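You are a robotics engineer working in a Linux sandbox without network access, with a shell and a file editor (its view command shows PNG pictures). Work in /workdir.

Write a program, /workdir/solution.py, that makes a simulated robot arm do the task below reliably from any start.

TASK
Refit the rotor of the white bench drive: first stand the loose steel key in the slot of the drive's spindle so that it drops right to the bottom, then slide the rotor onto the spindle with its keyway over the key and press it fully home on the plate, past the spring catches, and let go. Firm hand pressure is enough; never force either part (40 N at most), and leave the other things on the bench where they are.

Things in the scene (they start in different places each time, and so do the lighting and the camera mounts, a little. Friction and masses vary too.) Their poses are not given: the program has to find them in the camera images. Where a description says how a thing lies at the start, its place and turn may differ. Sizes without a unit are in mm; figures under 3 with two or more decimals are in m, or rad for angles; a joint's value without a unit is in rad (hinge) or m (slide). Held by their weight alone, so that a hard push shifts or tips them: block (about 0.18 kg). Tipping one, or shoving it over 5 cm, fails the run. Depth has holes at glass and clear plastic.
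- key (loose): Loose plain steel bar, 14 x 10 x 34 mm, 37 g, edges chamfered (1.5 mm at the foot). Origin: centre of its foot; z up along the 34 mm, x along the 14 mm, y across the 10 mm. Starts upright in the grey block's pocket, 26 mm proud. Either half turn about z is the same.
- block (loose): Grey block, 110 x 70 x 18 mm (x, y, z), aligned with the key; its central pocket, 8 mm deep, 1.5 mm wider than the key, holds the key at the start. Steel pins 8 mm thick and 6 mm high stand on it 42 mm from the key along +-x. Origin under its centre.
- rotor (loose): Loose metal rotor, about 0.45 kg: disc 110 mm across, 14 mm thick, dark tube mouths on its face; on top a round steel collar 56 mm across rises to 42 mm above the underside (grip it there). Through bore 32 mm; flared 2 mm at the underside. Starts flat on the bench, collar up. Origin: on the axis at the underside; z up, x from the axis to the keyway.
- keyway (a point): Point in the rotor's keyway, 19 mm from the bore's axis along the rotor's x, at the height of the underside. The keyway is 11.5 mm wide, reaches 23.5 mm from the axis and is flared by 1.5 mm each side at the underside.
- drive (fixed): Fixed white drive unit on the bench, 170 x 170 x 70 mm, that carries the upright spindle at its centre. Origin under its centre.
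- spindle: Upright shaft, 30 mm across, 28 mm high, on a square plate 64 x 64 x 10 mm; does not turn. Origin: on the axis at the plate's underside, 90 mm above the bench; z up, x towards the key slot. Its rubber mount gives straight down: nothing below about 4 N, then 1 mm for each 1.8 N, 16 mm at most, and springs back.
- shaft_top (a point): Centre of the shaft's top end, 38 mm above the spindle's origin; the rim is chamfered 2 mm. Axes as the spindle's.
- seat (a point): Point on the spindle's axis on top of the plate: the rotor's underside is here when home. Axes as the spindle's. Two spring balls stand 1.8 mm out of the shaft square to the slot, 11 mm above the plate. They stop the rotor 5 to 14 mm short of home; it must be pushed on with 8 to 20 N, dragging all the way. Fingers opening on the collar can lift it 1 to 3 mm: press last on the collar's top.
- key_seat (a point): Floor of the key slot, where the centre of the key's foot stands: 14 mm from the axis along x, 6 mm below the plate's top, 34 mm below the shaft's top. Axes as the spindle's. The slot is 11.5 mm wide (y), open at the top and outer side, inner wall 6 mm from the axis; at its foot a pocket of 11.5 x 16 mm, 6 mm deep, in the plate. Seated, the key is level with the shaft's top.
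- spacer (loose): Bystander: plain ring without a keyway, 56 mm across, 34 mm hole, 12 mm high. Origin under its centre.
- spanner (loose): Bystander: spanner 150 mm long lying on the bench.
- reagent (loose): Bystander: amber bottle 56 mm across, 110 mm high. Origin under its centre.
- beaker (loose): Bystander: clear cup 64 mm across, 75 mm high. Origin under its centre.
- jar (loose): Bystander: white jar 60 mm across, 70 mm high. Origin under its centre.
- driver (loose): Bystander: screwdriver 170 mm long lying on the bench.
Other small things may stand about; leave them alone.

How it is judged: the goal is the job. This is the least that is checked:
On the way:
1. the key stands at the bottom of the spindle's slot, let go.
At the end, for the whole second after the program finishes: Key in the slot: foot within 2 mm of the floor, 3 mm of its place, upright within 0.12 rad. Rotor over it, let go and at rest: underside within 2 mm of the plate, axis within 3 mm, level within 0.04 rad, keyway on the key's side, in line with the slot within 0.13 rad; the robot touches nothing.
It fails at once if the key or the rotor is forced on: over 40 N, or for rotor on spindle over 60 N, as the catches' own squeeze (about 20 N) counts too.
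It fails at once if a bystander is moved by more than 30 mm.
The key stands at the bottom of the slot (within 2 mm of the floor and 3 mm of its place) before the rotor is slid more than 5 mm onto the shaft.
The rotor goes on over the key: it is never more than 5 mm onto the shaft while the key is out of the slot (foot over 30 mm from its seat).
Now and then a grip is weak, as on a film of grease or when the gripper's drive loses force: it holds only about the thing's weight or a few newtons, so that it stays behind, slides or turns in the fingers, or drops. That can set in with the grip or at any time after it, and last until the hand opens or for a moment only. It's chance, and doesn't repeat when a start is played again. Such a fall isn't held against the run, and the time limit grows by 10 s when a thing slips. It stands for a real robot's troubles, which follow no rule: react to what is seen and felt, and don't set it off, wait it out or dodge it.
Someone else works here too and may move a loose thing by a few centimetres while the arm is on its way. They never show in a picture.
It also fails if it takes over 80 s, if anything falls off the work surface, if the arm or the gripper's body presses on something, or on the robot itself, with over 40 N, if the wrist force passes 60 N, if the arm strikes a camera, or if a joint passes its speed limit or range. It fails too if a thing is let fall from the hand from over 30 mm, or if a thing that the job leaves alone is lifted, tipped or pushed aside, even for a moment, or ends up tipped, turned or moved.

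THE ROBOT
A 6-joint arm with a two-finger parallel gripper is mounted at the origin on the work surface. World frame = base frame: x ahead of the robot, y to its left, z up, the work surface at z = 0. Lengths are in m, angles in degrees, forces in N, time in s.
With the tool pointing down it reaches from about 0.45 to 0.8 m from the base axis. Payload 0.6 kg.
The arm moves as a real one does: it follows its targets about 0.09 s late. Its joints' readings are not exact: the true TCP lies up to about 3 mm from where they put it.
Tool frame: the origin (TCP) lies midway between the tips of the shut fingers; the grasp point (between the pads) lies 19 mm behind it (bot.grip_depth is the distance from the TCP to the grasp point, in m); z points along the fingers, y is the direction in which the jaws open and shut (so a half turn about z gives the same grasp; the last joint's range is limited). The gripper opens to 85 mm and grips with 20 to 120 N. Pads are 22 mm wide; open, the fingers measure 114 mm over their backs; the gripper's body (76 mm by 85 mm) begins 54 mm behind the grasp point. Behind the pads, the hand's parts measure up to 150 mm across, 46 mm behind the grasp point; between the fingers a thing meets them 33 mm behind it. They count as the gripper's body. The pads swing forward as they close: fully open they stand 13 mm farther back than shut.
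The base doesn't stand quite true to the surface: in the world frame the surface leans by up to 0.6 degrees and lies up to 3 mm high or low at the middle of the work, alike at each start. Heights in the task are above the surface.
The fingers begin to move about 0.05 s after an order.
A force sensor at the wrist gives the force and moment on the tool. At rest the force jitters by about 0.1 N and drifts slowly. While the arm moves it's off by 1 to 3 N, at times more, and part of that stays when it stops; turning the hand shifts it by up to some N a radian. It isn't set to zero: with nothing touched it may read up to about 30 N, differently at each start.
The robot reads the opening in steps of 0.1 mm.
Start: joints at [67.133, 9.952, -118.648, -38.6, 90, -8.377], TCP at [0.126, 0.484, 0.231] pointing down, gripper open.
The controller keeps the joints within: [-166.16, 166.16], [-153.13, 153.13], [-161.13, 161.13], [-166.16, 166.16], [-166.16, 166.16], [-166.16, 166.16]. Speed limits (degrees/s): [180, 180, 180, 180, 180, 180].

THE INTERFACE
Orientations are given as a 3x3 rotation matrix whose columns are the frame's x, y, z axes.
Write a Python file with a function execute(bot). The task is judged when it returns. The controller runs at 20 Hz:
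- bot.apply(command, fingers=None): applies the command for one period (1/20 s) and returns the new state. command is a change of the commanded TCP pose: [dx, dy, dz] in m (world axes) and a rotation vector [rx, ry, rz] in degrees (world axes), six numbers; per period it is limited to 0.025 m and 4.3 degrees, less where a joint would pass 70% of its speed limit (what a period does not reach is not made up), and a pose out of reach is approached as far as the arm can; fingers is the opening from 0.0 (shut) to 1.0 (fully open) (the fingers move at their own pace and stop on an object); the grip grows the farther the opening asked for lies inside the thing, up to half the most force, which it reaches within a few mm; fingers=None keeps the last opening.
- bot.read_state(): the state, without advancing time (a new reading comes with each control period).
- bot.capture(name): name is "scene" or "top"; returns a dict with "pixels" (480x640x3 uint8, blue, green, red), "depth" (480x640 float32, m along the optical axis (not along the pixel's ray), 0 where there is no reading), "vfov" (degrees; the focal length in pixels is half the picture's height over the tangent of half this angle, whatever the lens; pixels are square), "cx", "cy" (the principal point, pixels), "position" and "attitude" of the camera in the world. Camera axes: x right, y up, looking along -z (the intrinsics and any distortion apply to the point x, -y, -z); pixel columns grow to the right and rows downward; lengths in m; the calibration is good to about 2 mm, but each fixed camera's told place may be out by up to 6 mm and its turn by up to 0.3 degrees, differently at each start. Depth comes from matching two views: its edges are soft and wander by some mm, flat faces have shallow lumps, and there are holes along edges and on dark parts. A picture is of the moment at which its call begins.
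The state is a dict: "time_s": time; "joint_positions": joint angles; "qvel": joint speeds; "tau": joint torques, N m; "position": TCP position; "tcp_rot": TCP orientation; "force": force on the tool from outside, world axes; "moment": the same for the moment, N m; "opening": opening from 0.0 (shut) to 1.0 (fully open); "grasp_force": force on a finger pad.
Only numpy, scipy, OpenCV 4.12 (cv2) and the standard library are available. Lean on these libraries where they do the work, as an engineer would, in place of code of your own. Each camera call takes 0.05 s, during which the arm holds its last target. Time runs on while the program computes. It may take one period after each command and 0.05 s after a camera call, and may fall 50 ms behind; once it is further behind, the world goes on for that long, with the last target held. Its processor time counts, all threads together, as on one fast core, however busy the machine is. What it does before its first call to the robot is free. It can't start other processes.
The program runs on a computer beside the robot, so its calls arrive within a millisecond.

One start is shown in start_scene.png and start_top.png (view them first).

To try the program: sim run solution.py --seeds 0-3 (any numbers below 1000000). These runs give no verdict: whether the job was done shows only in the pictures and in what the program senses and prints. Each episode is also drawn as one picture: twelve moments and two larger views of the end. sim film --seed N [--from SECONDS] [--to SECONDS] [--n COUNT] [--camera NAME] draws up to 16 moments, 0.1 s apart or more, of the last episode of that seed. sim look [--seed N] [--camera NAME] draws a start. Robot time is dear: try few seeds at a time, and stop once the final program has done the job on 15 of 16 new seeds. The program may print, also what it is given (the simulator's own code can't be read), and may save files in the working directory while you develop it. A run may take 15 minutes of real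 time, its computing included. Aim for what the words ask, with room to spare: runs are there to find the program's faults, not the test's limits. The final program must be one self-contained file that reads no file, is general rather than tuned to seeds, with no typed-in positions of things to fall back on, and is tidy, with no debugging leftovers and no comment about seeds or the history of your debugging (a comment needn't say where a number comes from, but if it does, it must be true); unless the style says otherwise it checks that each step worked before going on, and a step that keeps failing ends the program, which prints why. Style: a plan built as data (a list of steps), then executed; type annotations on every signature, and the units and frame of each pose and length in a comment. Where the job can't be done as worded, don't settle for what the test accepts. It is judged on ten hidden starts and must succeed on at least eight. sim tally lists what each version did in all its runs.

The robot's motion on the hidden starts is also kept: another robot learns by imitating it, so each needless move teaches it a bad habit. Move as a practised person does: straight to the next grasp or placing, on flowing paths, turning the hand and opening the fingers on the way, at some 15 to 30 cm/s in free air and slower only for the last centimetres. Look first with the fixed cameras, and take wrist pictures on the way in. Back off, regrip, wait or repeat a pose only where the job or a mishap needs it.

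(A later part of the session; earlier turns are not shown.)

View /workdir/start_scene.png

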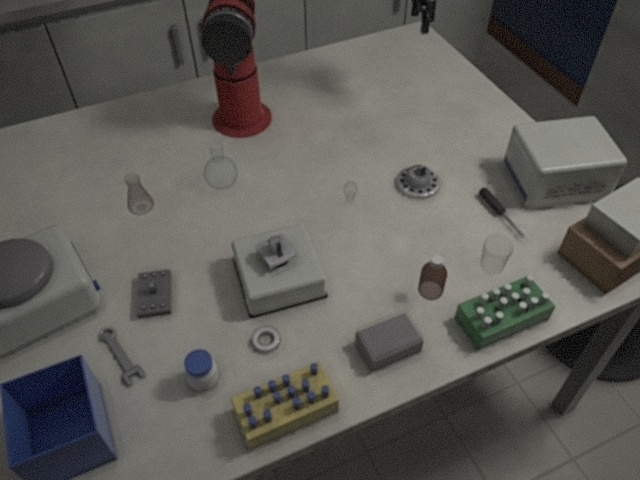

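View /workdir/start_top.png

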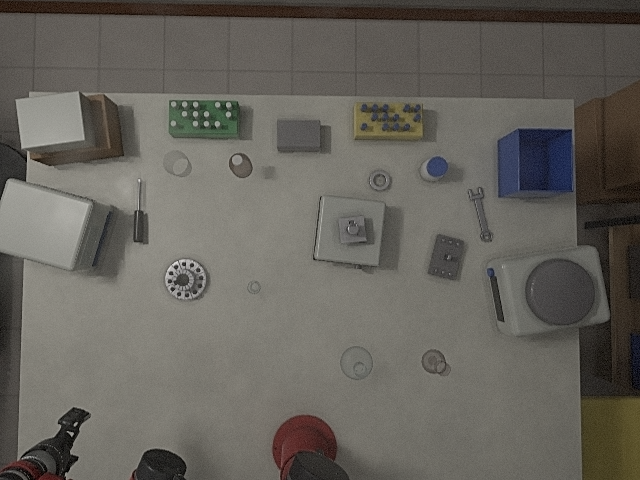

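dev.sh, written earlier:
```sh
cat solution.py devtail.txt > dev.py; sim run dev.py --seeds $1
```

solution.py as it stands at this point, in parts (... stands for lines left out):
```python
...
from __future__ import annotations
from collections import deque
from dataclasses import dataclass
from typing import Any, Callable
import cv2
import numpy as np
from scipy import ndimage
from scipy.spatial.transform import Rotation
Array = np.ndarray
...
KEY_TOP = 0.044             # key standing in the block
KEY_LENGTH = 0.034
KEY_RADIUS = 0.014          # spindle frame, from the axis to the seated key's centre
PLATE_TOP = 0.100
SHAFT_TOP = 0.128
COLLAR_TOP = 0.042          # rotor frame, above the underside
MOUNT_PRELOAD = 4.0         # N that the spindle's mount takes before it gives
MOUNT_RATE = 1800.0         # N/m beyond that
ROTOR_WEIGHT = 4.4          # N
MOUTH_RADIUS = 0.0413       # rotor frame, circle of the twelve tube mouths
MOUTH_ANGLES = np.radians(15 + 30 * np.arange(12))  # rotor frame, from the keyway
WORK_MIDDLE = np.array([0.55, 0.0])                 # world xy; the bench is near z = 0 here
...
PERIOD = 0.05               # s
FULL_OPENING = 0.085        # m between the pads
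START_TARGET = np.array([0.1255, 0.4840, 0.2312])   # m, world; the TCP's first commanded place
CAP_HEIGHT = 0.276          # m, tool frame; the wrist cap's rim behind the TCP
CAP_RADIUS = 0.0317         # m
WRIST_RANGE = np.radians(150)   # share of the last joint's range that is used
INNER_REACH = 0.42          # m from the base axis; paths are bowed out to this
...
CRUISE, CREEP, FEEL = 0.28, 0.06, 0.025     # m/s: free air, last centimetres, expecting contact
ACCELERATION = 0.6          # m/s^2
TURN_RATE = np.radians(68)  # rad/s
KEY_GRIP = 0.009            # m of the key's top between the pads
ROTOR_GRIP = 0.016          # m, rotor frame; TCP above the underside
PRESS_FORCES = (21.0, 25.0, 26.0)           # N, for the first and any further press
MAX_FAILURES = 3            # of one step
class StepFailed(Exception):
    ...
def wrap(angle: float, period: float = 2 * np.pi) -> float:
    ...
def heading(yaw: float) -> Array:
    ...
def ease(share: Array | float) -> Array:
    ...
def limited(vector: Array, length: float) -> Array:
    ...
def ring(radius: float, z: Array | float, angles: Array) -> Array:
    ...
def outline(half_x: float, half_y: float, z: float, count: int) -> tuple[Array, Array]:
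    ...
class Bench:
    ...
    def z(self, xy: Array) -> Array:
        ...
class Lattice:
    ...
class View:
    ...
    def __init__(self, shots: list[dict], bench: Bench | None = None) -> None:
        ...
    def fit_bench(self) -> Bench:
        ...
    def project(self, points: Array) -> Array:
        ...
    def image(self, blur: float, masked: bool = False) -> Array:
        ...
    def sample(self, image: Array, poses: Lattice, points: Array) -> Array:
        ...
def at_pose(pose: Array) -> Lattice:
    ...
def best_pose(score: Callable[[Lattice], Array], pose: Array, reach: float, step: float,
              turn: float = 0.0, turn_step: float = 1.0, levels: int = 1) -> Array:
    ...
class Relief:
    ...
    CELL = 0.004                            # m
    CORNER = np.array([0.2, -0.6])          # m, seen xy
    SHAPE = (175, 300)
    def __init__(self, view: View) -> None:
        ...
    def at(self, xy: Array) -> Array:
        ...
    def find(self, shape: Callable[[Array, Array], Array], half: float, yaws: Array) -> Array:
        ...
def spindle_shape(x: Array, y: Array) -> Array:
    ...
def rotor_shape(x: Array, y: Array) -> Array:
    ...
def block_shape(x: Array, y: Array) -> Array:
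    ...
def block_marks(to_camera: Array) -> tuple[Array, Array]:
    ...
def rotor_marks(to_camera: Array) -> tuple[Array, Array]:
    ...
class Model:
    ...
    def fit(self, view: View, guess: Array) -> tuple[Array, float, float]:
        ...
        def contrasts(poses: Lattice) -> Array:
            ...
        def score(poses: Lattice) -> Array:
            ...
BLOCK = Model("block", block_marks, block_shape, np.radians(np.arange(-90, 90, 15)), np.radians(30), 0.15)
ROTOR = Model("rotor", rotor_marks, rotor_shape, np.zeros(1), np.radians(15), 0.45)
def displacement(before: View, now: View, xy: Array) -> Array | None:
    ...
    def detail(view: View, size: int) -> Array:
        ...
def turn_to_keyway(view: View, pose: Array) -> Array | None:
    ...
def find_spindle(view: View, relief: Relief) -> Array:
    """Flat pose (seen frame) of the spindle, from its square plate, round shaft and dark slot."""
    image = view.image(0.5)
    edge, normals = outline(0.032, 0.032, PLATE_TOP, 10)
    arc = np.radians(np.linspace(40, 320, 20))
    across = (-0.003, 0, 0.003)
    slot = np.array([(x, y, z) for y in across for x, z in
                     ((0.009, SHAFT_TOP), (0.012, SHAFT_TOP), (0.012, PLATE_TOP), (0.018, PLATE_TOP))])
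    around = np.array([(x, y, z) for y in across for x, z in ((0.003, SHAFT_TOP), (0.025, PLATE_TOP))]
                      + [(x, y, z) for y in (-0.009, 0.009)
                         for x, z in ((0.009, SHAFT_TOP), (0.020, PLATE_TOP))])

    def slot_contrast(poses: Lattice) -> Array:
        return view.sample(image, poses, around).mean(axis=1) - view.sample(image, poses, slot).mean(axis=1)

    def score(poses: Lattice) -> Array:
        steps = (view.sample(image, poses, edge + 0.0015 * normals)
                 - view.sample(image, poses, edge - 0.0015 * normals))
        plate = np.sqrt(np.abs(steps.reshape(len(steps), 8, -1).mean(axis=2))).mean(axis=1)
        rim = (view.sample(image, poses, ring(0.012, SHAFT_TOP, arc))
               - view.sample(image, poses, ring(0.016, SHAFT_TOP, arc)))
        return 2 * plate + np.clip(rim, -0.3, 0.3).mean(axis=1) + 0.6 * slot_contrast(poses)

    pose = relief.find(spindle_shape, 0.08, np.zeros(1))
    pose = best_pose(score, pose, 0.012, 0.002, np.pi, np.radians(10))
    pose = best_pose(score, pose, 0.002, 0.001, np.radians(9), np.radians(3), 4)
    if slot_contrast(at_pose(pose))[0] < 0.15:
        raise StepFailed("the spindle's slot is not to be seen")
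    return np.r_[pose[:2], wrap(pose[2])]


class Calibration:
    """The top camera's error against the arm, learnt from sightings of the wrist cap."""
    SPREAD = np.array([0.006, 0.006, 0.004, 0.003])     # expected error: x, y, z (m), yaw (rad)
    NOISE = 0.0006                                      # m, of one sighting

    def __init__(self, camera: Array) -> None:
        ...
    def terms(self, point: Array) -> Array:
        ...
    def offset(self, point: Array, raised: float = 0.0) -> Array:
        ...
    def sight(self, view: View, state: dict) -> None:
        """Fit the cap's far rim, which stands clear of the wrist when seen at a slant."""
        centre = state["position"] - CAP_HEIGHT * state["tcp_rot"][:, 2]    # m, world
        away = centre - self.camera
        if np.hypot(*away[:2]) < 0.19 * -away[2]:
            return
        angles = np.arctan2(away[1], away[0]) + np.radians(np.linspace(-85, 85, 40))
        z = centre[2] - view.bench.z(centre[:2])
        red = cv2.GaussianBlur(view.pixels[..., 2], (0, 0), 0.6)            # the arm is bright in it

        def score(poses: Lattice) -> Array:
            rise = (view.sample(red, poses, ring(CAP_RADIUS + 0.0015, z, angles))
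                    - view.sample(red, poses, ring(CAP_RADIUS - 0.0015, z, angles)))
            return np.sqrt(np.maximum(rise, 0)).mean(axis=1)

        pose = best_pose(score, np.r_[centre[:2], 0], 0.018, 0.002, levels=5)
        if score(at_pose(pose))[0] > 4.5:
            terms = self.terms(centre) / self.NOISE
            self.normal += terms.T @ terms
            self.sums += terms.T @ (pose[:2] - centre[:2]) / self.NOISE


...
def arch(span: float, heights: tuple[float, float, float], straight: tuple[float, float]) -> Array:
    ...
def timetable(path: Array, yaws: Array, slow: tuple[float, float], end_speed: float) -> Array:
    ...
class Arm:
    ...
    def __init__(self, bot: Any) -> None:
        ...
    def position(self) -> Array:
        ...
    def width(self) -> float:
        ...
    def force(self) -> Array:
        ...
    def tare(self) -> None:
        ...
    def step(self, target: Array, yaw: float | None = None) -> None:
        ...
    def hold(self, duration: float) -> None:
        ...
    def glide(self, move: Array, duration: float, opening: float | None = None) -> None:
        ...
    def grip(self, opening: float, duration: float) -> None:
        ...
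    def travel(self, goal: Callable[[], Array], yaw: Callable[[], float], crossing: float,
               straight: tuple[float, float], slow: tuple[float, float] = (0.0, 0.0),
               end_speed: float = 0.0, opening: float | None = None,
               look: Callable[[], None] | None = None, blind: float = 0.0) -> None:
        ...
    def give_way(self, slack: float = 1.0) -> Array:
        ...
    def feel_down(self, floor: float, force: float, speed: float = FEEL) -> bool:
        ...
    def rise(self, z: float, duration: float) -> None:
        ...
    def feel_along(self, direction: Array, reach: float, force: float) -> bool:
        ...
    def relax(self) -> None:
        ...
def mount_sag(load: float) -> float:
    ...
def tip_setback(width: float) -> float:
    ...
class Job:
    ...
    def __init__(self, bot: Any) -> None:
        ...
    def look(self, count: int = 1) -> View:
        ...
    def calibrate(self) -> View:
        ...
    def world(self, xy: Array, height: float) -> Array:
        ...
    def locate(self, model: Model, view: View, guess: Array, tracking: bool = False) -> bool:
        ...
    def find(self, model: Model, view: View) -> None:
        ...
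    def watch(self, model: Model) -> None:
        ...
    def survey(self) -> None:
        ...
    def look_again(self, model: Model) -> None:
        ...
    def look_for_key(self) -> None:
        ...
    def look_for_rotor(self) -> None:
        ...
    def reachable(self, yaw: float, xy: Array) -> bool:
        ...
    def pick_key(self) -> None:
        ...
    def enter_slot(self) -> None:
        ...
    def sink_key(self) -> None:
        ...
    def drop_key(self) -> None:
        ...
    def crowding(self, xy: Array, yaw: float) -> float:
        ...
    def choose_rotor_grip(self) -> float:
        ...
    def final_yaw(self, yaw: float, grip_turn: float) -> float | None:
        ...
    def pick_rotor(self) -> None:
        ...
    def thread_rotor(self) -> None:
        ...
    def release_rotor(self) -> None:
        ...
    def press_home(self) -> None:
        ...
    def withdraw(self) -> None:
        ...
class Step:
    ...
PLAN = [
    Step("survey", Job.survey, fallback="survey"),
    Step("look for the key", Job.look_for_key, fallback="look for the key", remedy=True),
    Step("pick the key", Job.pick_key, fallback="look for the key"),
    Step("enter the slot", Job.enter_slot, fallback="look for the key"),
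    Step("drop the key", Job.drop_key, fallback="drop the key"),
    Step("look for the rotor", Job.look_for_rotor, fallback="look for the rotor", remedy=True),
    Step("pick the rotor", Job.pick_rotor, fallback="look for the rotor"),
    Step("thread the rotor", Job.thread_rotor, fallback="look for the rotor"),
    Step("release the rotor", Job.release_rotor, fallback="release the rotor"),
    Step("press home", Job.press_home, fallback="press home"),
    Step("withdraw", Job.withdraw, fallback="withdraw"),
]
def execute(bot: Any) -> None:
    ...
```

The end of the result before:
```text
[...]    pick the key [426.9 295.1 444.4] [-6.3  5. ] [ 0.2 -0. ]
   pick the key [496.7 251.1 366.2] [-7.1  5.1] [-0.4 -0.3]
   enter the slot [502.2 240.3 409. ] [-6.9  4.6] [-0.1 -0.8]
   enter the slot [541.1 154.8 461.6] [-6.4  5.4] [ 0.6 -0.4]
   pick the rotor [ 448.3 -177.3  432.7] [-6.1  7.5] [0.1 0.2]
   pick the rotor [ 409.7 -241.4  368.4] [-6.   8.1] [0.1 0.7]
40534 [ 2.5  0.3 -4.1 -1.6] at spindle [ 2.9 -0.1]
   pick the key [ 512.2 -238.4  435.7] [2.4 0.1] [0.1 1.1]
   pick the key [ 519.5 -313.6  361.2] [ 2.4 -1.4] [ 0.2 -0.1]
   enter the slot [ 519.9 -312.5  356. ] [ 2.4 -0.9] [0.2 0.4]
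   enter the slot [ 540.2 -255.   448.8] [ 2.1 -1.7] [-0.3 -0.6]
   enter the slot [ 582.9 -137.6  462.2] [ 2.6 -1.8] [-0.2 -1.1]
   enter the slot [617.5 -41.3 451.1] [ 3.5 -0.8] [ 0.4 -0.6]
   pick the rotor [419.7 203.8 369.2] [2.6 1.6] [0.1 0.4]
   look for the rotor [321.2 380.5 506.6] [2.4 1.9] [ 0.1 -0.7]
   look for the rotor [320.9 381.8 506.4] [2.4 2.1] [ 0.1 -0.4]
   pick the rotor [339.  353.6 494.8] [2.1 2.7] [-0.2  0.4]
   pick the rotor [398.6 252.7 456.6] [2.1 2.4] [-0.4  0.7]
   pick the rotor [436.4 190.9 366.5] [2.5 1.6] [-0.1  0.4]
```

```bash
cd /workdir; cat > ed.py <<'E'
s=open('solution.py').read()
def between(a,b,new):
    global s
    i=s.index(a);j=s.index(b,i);s=s[:i]+new+s[j:]
def rep(a,b):
    global s
    assert s.count(a)==1,(a,s.count(a));s=s.replace(a,b)
def save(): open('solution.py','w').write(s)
E
cat > p.py <<'E'
from ed import *
rep("    NOISE = 0.0006                                      # m, of one sighting\n","")
rep('''            terms = self.terms(centre) / self.NOISE
''','''            speed = abs(np.radians(state["qvel"][0])) * np.hypot(*centre[:2])   # m/s, of the swing
            noise = np.hypot(0.0005, 0.004 * speed)                             # m
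            terms = self.terms(centre) / noise
''')
rep("centre[:2]) / self.NOISE","centre[:2]) / noise")
save()
E
python3 p.py; sh dev.sh 2-7 | cut -c1-170
```

```text
seed 2: ran (23.5 s)
  peaks (forces smoothed over 0.04 s; joint_speed as a share of its limit): {'wrist_N': 20.96, 'joint_speed': 0.46}; upsets: ['rotor was moved 19 mm at 12.1 s']
  printed:
     0.00 survey             p[124.9 482.5 227.3] yaw75 F[0. 0. 0.] w85.0 g0 off[0. 0. 0. 0.] lift0.0
     4.80 pick the key       p[ 519.8 -312.5   36.5] yaw8 F[-0.1 -0.1  1.1] w7.7 g60 off[ 2.3 -0.7 -1.1  0.2] lift0.0
          key hangs at [ 0.6 -1.6]
          walls [-1.5 -2.8] centre -2.2
    10.25 enter the slot     p[618.4 -40.3 133.3] yaw-36 F[-0.1 -0.4 -0.2] w7.7 g59 off[ 2.5 -1.2 -0.3 -0.5] lift2.6
    10.90 drop the key       p[618.8 -39.1 133. ] yaw-36 F[-0.1 -0.   0.5] w2.0 g0 off[ 2.5 -1.2 -0.3 -0.5] lift2.6
    14.15 pick the rotor     p[436.2 189.8  18.4] yaw-54 F[-0.9  0.2  6.3] w53.8 g64 off[ 2.6  0.4 -4.4 -1.5] lift2.6
    18.60 thread the rotor   p[606.  -30.6 126.7] yaw99 F[-2.5  0.7  7.6] w53.8 g65 off[ 2.6  0.4 -4.4 -1.5] lift2.6
    19.65 release the rotor  p[606.  -30.7 161.1] yaw99 F[ 0.4 -0.4  4.6] w44.3 g0 off[ 2.6  0.4 -4.4 -1.5] lift2.6
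          short -0.1 at 25.2 N
    21.10 press home         p[606.6 -31.  131.3] yaw99 F[-2.1  0.5 20.8] w38.1 g10 off[ 2.6  0.4 -4.4 -1.5] lift2.6
    22.10 withdraw           p[606.2 -30.5 183.9] yaw99 F[-0.1 -0.2  0.4] w38.1 g0 off[ 2.6  0.4 -4.4 -1.5] lift2.6
    The key is seated and the rotor is home.
    [ 0.6094 -0.0301 -0.6261] {'block': array([ 0.522 , -0.3132,  0.1374]), 'rotor': array([0.4377, 0.1909, 2.9845])} Bench(slope=array([ 0.0031, -0.0042]), depth_bias=0.
    tag 40534
seed 3: ran (23.35 s)
  peaks (forces smoothed over 0.04 s; joint_speed as a share of its limit): {'wrist_N': 21.28, 'joint_speed': 0.34}; upsets: ['rotor was moved 25 mm at 0.9 s']
  printed:
     0.00 survey             p[124.9 482.5 227.3] yaw75 F[0. 0. 0.] w85.0 g0 off[0. 0. 0. 0.] lift0.0
     4.75 pick the key       p[ 485.2 -316.3   37.9] yaw9 F[-0.  -0.3  1.4] w7.6 g60 off[ 0.1 -2.7 -0.8  0.1] lift0.0
          key hangs at [-0.5 -0.2]
          walls [ 0.5 -0.6] centre -0.1
    10.15 enter the slot     p[608.9 -81.  133.4] yaw-17 F[0.  0.4 0.1] w7.6 g60 off[ 0.  -2.6 -1.3  0.4] lift2.7
    10.80 drop the key       p[609.4 -80.1 133.7] yaw-17 F[-0.2  0.1  0.6] w2.0 g0 off[ 0.  -2.6 -1.3  0.4] lift2.7
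    14.20 pick the rotor     p[420.  327.   17.4] yaw-13 F[-0.6  0.3  4.7] w53.8 g64 off[-0.2 -2.7 -0.8  1.2] lift2.7
    18.40 thread the rotor   p[594.9 -77.2 127.3] yaw-17 F[-3.5 -0.   7.1] w53.8 g64 off[-0.2 -2.7 -0.8  1.2] lift2.7
    19.45 release the rotor  p[594.8 -77.2 161.3] yaw-17 F[-0.1 -0.3  4.2] w44.3 g0 off[-0.2 -2.7 -0.8  1.2] lift2.7
          short -0.6 at 25.4 N
    20.95 press home         p[595.8 -77.8 131.2] yaw-17 F[-2.3  0.7 21. ] w38.1 g11 off[-0.2 -2.7 -0.8  1.2] lift2.7
    21.95 withdraw           p[595.1 -77.2 184.3] yaw-17 F[-0.3  0.1  0.2] w38.1 g0 off[-0.2 -2.7 -0.8  1.2] lift2.7
    The key is seated and the rotor is home.
    [ 0.5955 -0.079  -0.2967] {'block': array([ 0.485 , -0.319 ,  0.1505]), 'rotor': array([ 0.4182,  0.3244, -0.2225])} Bench(slope=array([ 0.0003, -0.008 ]), depth_bias
    tag 81349
seed 4: ran (29.15 s)
  peaks (forces smoothed over 0.04 s; joint_speed as a share of its limit): {'wrist_N': 7.08, 'joint_speed': 0.35}
  printed:
     0.00 survey             p[124.9 482.5 227.3] yaw75 F[0. 0. 0.] w85.0 g0 off[0. 0. 0. 0.] lift0.0
     3.05 pick the key       p[475.3 273.5  34.8] yaw-26 F[0.2 0.8 0.1] w7.6 g60 off[-1.6  2.3  5.1 -0.9] lift0.0
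          key hangs at [-1.3  0.2]
          walls [ 0.2 -1.5] centre -0.6
     8.45 enter the slot     p[580.7  52.  132.8] yaw-31 F[-0.2 -0.1  0.1] w7.6 g60 off[-1.9  2.5  5.7 -1.1] lift2.7
     9.10 drop the key       p[581.1  53.3 132.7] yaw-31 F[ 0.  -0.3  0.8] w2.0 g0 off[-1.9  2.5  5.7 -1.1] lift2.7
    11.90 pick the rotor     p[ 453.1 -169.9   20. ] yaw-64 F[0.3 0.2 3.6] w53.8 g65 off[-1.9  2.5  5.7 -1.1] lift2.7
    22.40 thread the rotor   p[566.3  57.9 149.3] yaw104 F[0.3 0.4 0.7] w53.8 g64 off[-1.9  2.5  5.7 -1.1] lift2.7
    thread the rotor: the rotor does not go onto the shaft
    24.50 look for the rotor p[ 475.8 -154.2  230.5] yaw104 F[ 0.  -0.5  1.3] w65.8 g0 off[-1.9  2.5  5.7 -1.1] lift2.7
    look for the rotor: the rotor is not to be seen standing on the bench
    26.10 look for the rotor p[ 370.8 -334.8  230.2] yaw104 F[-0.5 -0.5 -0. ] w77.9 g0 off[-1.9  2.5  5.7 -1.1] lift2.7
    look for the rotor: the rotor is not to be seen standing on the bench
    27.65 look for the rotor p[ 254.6 -432.4  230. ] yaw104 F[-0.4 -0.1 -0.1] w85.0 g0 off[-1.9  2.5  5.7 -1.1] lift2.7
    look for the rotor: the rotor is not to be seen standing on the bench
    Stopped: 'look for the rotor' failed 3 times.
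    [ 0.5666  0.0619 -0.5432] {'block': array([ 0.4735,  0.2745, -0.4451]), 'rotor': array([ 0.4503, -0.1665,  2.8078])} Bench(slope=array([-0.0006, -0.0025]), depth_bias
    tag 53361
seed 5: ran (22.15 s)
  peaks (forces smoothed over 0.04 s; joint_speed as a share of its limit): {'wrist_N': 22.52, 'joint_speed': 0.58}
  printed:
     0.00 survey             p[124.9 482.5 227.3] yaw75 F[0. 0. 0.] w85.0 g0 off[0. 0. 0. 0.] lift0.0
     4.55 pick the key       p[ 391.3 -295.2   36.9] yaw25 F[ 0.6 -0.2  0.9] w7.6 g60 off[-2.   2.8  0.6 -0.4] lift0.0
          key hangs at [-1.9  1.4]
          walls [2.2 0.4] centre 1.3
    10.65 enter the slot     p[485.9 126.2 132.1] yaw-32 F[-0.   0.2 -0.5] w7.6 g60 off[-1.9  2.7  1.  -0.5] lift2.4
    11.30 drop the key       p[486.3 127.4 132. ] yaw-32 F[-0.1  0.2  0.4] w2.0 g0 off[-1.9  2.7  1.  -0.5] lift2.4
    13.95 pick the rotor     p[488.4 319.8  18.2] yaw-105 F[-0.1 -0.9  3.6] w53.8 g65 off[-1.4  0.8  5.6 -3.2] lift2.4
    17.25 thread the rotor   p[475.2 133.7 126.4] yaw-32 F[-3.2  0.4  8.6] w53.8 g65 off[-1.4  0.8  5.6 -3.2] lift2.4
    18.30 release the rotor  p[474.9 133.4 160.3] yaw-32 F[-0.1  0.4  5.4] w44.3 g0 off[-1.4  0.8  5.6 -3.2] lift2.4
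          short -0.6 at 26.7 N
    19.75 press home         p[475.9 133.4 129.2] yaw-32 F[-1.9 -0.4 22.3] w38.1 g11 off[-1.4  0.8  5.6 -3.2] lift2.4
    20.75 withdraw           p[474.9 133.6 182.1] yaw-32 F[ 0.1 -0.5 -0.6] w38.1 g0 off[-1.4  0.8  5.6 -3.2] lift2.4
    The key is seated and the rotor is home.
    [ 0.4724  0.1355 -0.5629] {'block': array([ 0.3887, -0.2917,  0.432 ]), 'rotor': array([ 0.487 ,  0.3195, -1.8326])} Bench(slope=array([-0.001, -0.004]), depth_bias=-
    tag 45601
seed 6: ran (23.35 s)
  peaks (forces smoothed over 0.04 s; joint_speed as a share of its limit): {'wrist_N': 21.43, 'joint_speed': 0.49}
  printed:
     0.00 survey             p[124.9 482.5 227.3] yaw75 F[0. 0. 0.] w85.0 g0 off[0. 0. 0. 0.] lift0.0
     4.60 pick the key       p[ 583.7 -217.7   36.9] yaw8 F[ 0.3 -0.8  0.6] w7.7 g60 off[-2.2  0.5  0.1 -0.1] lift0.0
          key hangs at [ 0.4 -0. ]
          walls [ 1.6 -0.2] centre 0.7
     9.85 enter the slot     p[524.7  46.1 133.1] yaw-13 F[0.  0.4 0.1] w7.7 g60 off[-2.2  0.6  0.1 -0. ] lift3.0
    10.50 drop the key       p[524.8  47.2 132.8] yaw-13 F[ 0.1 -0.1  0.8] w2.0 g0 off[-2.2  0.6  0.1 -0. ] lift3.0
    13.70 pick the rotor     p[334.1 365.5  17.5] yaw-51 F[-0.7 -0.7  6.3] w53.8 g64 off[-2.4 -0.   1.9  1.8] lift3.0
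    18.75 thread the rotor   p[511.3  49.7 117.7] yaw122 F[-1.2  0.8  7.7] w53.8 g65 off[-2.4 -0.   1.9  1.8] lift3.0
    19.80 release the rotor  p[510.9  49.9 151.6] yaw122 F[0.6 0.3 5.3] w44.3 g0 off[-2.4 -0.   1.9  1.8] lift3.0
          short -1.0 at 25.4 N
    20.95 press home         p[512.   49.6 130.1] yaw122 F[-1.9  0.3 21. ] w38.1 g11 off[-2.4 -0.   1.9  1.8] lift3.0
    21.95 withdraw           p[511.1  49.7 182.9] yaw122 F[ 0.2  0.6 -0.1] w37.9 g0 off[-2.4 -0.   1.9  1.8] lift3.0
    The key is seated and the rotor is home.
    [ 0.5074  0.0503 -0.2269] {'block': array([ 0.581, -0.217,  0.144]), 'rotor': array([0.33  , 0.3647, 3.0303])} Bench(slope=array([ 0.001 , -0.0064]), depth_bias=0.007
    tag 14338
seed 7: ran (26.55 s)
  peaks (forces smoothed over 0.04 s; joint_speed as a share of its limit): {'wrist_N': 43.73, 'joint_speed': 0.22}
  printed:
     0.00 survey             p[124.9 482.5 227.3] yaw75 F[0. 0. 0.] w85.0 g0 off[0. 0. 0. 0.] lift0.0
     2.95 pick the key       p[476.9 366.   33.4] yaw16 F[ 0.1 -0.   0.5] w7.7 g60 off[-2.1 -2.3  2.5  0.9] lift0.0
          key hangs at [ 1.4 -0. ]
          walls [ 0.1 -1.7] centre -0.8
     8.85 enter the slot     p[656.3 -55.4 131.7] yaw11 F[0.2 0.2 0.1] w7.7 g60 off[-1.8 -1.1  4.7  1.8] lift1.5
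    10.85 drop the key       p[648.6 -55.9 135.6] yaw11 F[0.2 0.5 4.9] w-0.0 g2 off[-1.8 -1.1  4.7  1.8] lift1.5
    drop the key: the key stands proud of the shaft
    11.50 drop the key       p[646.9 -56.8 134.6] yaw11 F[ 1.2 -2.   1.9] w2.2 g4 off[-1.8 -1.1  4.7  1.8] lift1.5
    14.65 pick the rotor     p[ 539.8 -395.4   20.2] yaw-53 F[-0.7  0.2  0.8] w53.9 g64 off[-1.3 -1.3  4.2  3.2] lift1.5
    18.45 thread the rotor   p[639.7 -58.7 128. ] yaw11 F[-2.9 -0.5  7.2] w53.8 g65 off[-1.3 -1.3  4.2  3.2] lift1.5
    19.50 release the rotor  p[639.6 -58.8 162.2] yaw11 F[-0.4 -0.1  3.8] w44.3 g0 off[-1.3 -1.3  4.2  3.2] lift1.5
          short 7.9 at 25.9 N
    21.55 press home         p[639.3 -59.8 151. ] yaw11 F[-1.1 -0.5  1.6] w38.1 g1 off[-1.3 -1.3  4.2  3.2] lift1.5
    press home: the rotor stands 7.9 mm short of home
          short 7.7 at 31.7 N
    23.35 press home         p[640.1 -59.1 151.2] yaw11 F[ 2.4 -0.4 -4.6] w38.1 g1 off[-1.3 -1.3  4.2  3.2] lift1.5
    press home: the rotor stands 7.7 mm short of home
          short 9.6 at 36.8 N
    25.15 press home         p[641.2 -57.5 152.2] yaw11 F[ 2.8  0.7 -8. ] w38.1 g0 off[-1.3 -1.3  4.2  3.2] lift1.5
    press home: the rotor stands 9.6 mm short of home
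    Stopped: 'press home' failed 3 times.
    [ 0.6375 -0.0582  0.1876] {'block': array([0.474 , 0.3627, 0.288 ]), 'rotor': array([ 0.5393, -0.3947, -0.9228])} Bench(slope=array([ 0.0043, -0.0048]), depth_bias=-0
    tag 18873
seed 2 drawn, picture: /workdir/pics/film_28_2.png
seed 3 drawn, picture: /workdir/pics/film_28_3.png
seed 4 drawn, picture: /workdir/pics/film_28_4.png
seed 5 drawn, picture: /workdir/pics/film_28_5.png
seed 6 drawn, picture: /workdir/pics/film_28_6.png
seed 7 drawn, picture: /workdir/pics/film_28_7.png
6 run
```

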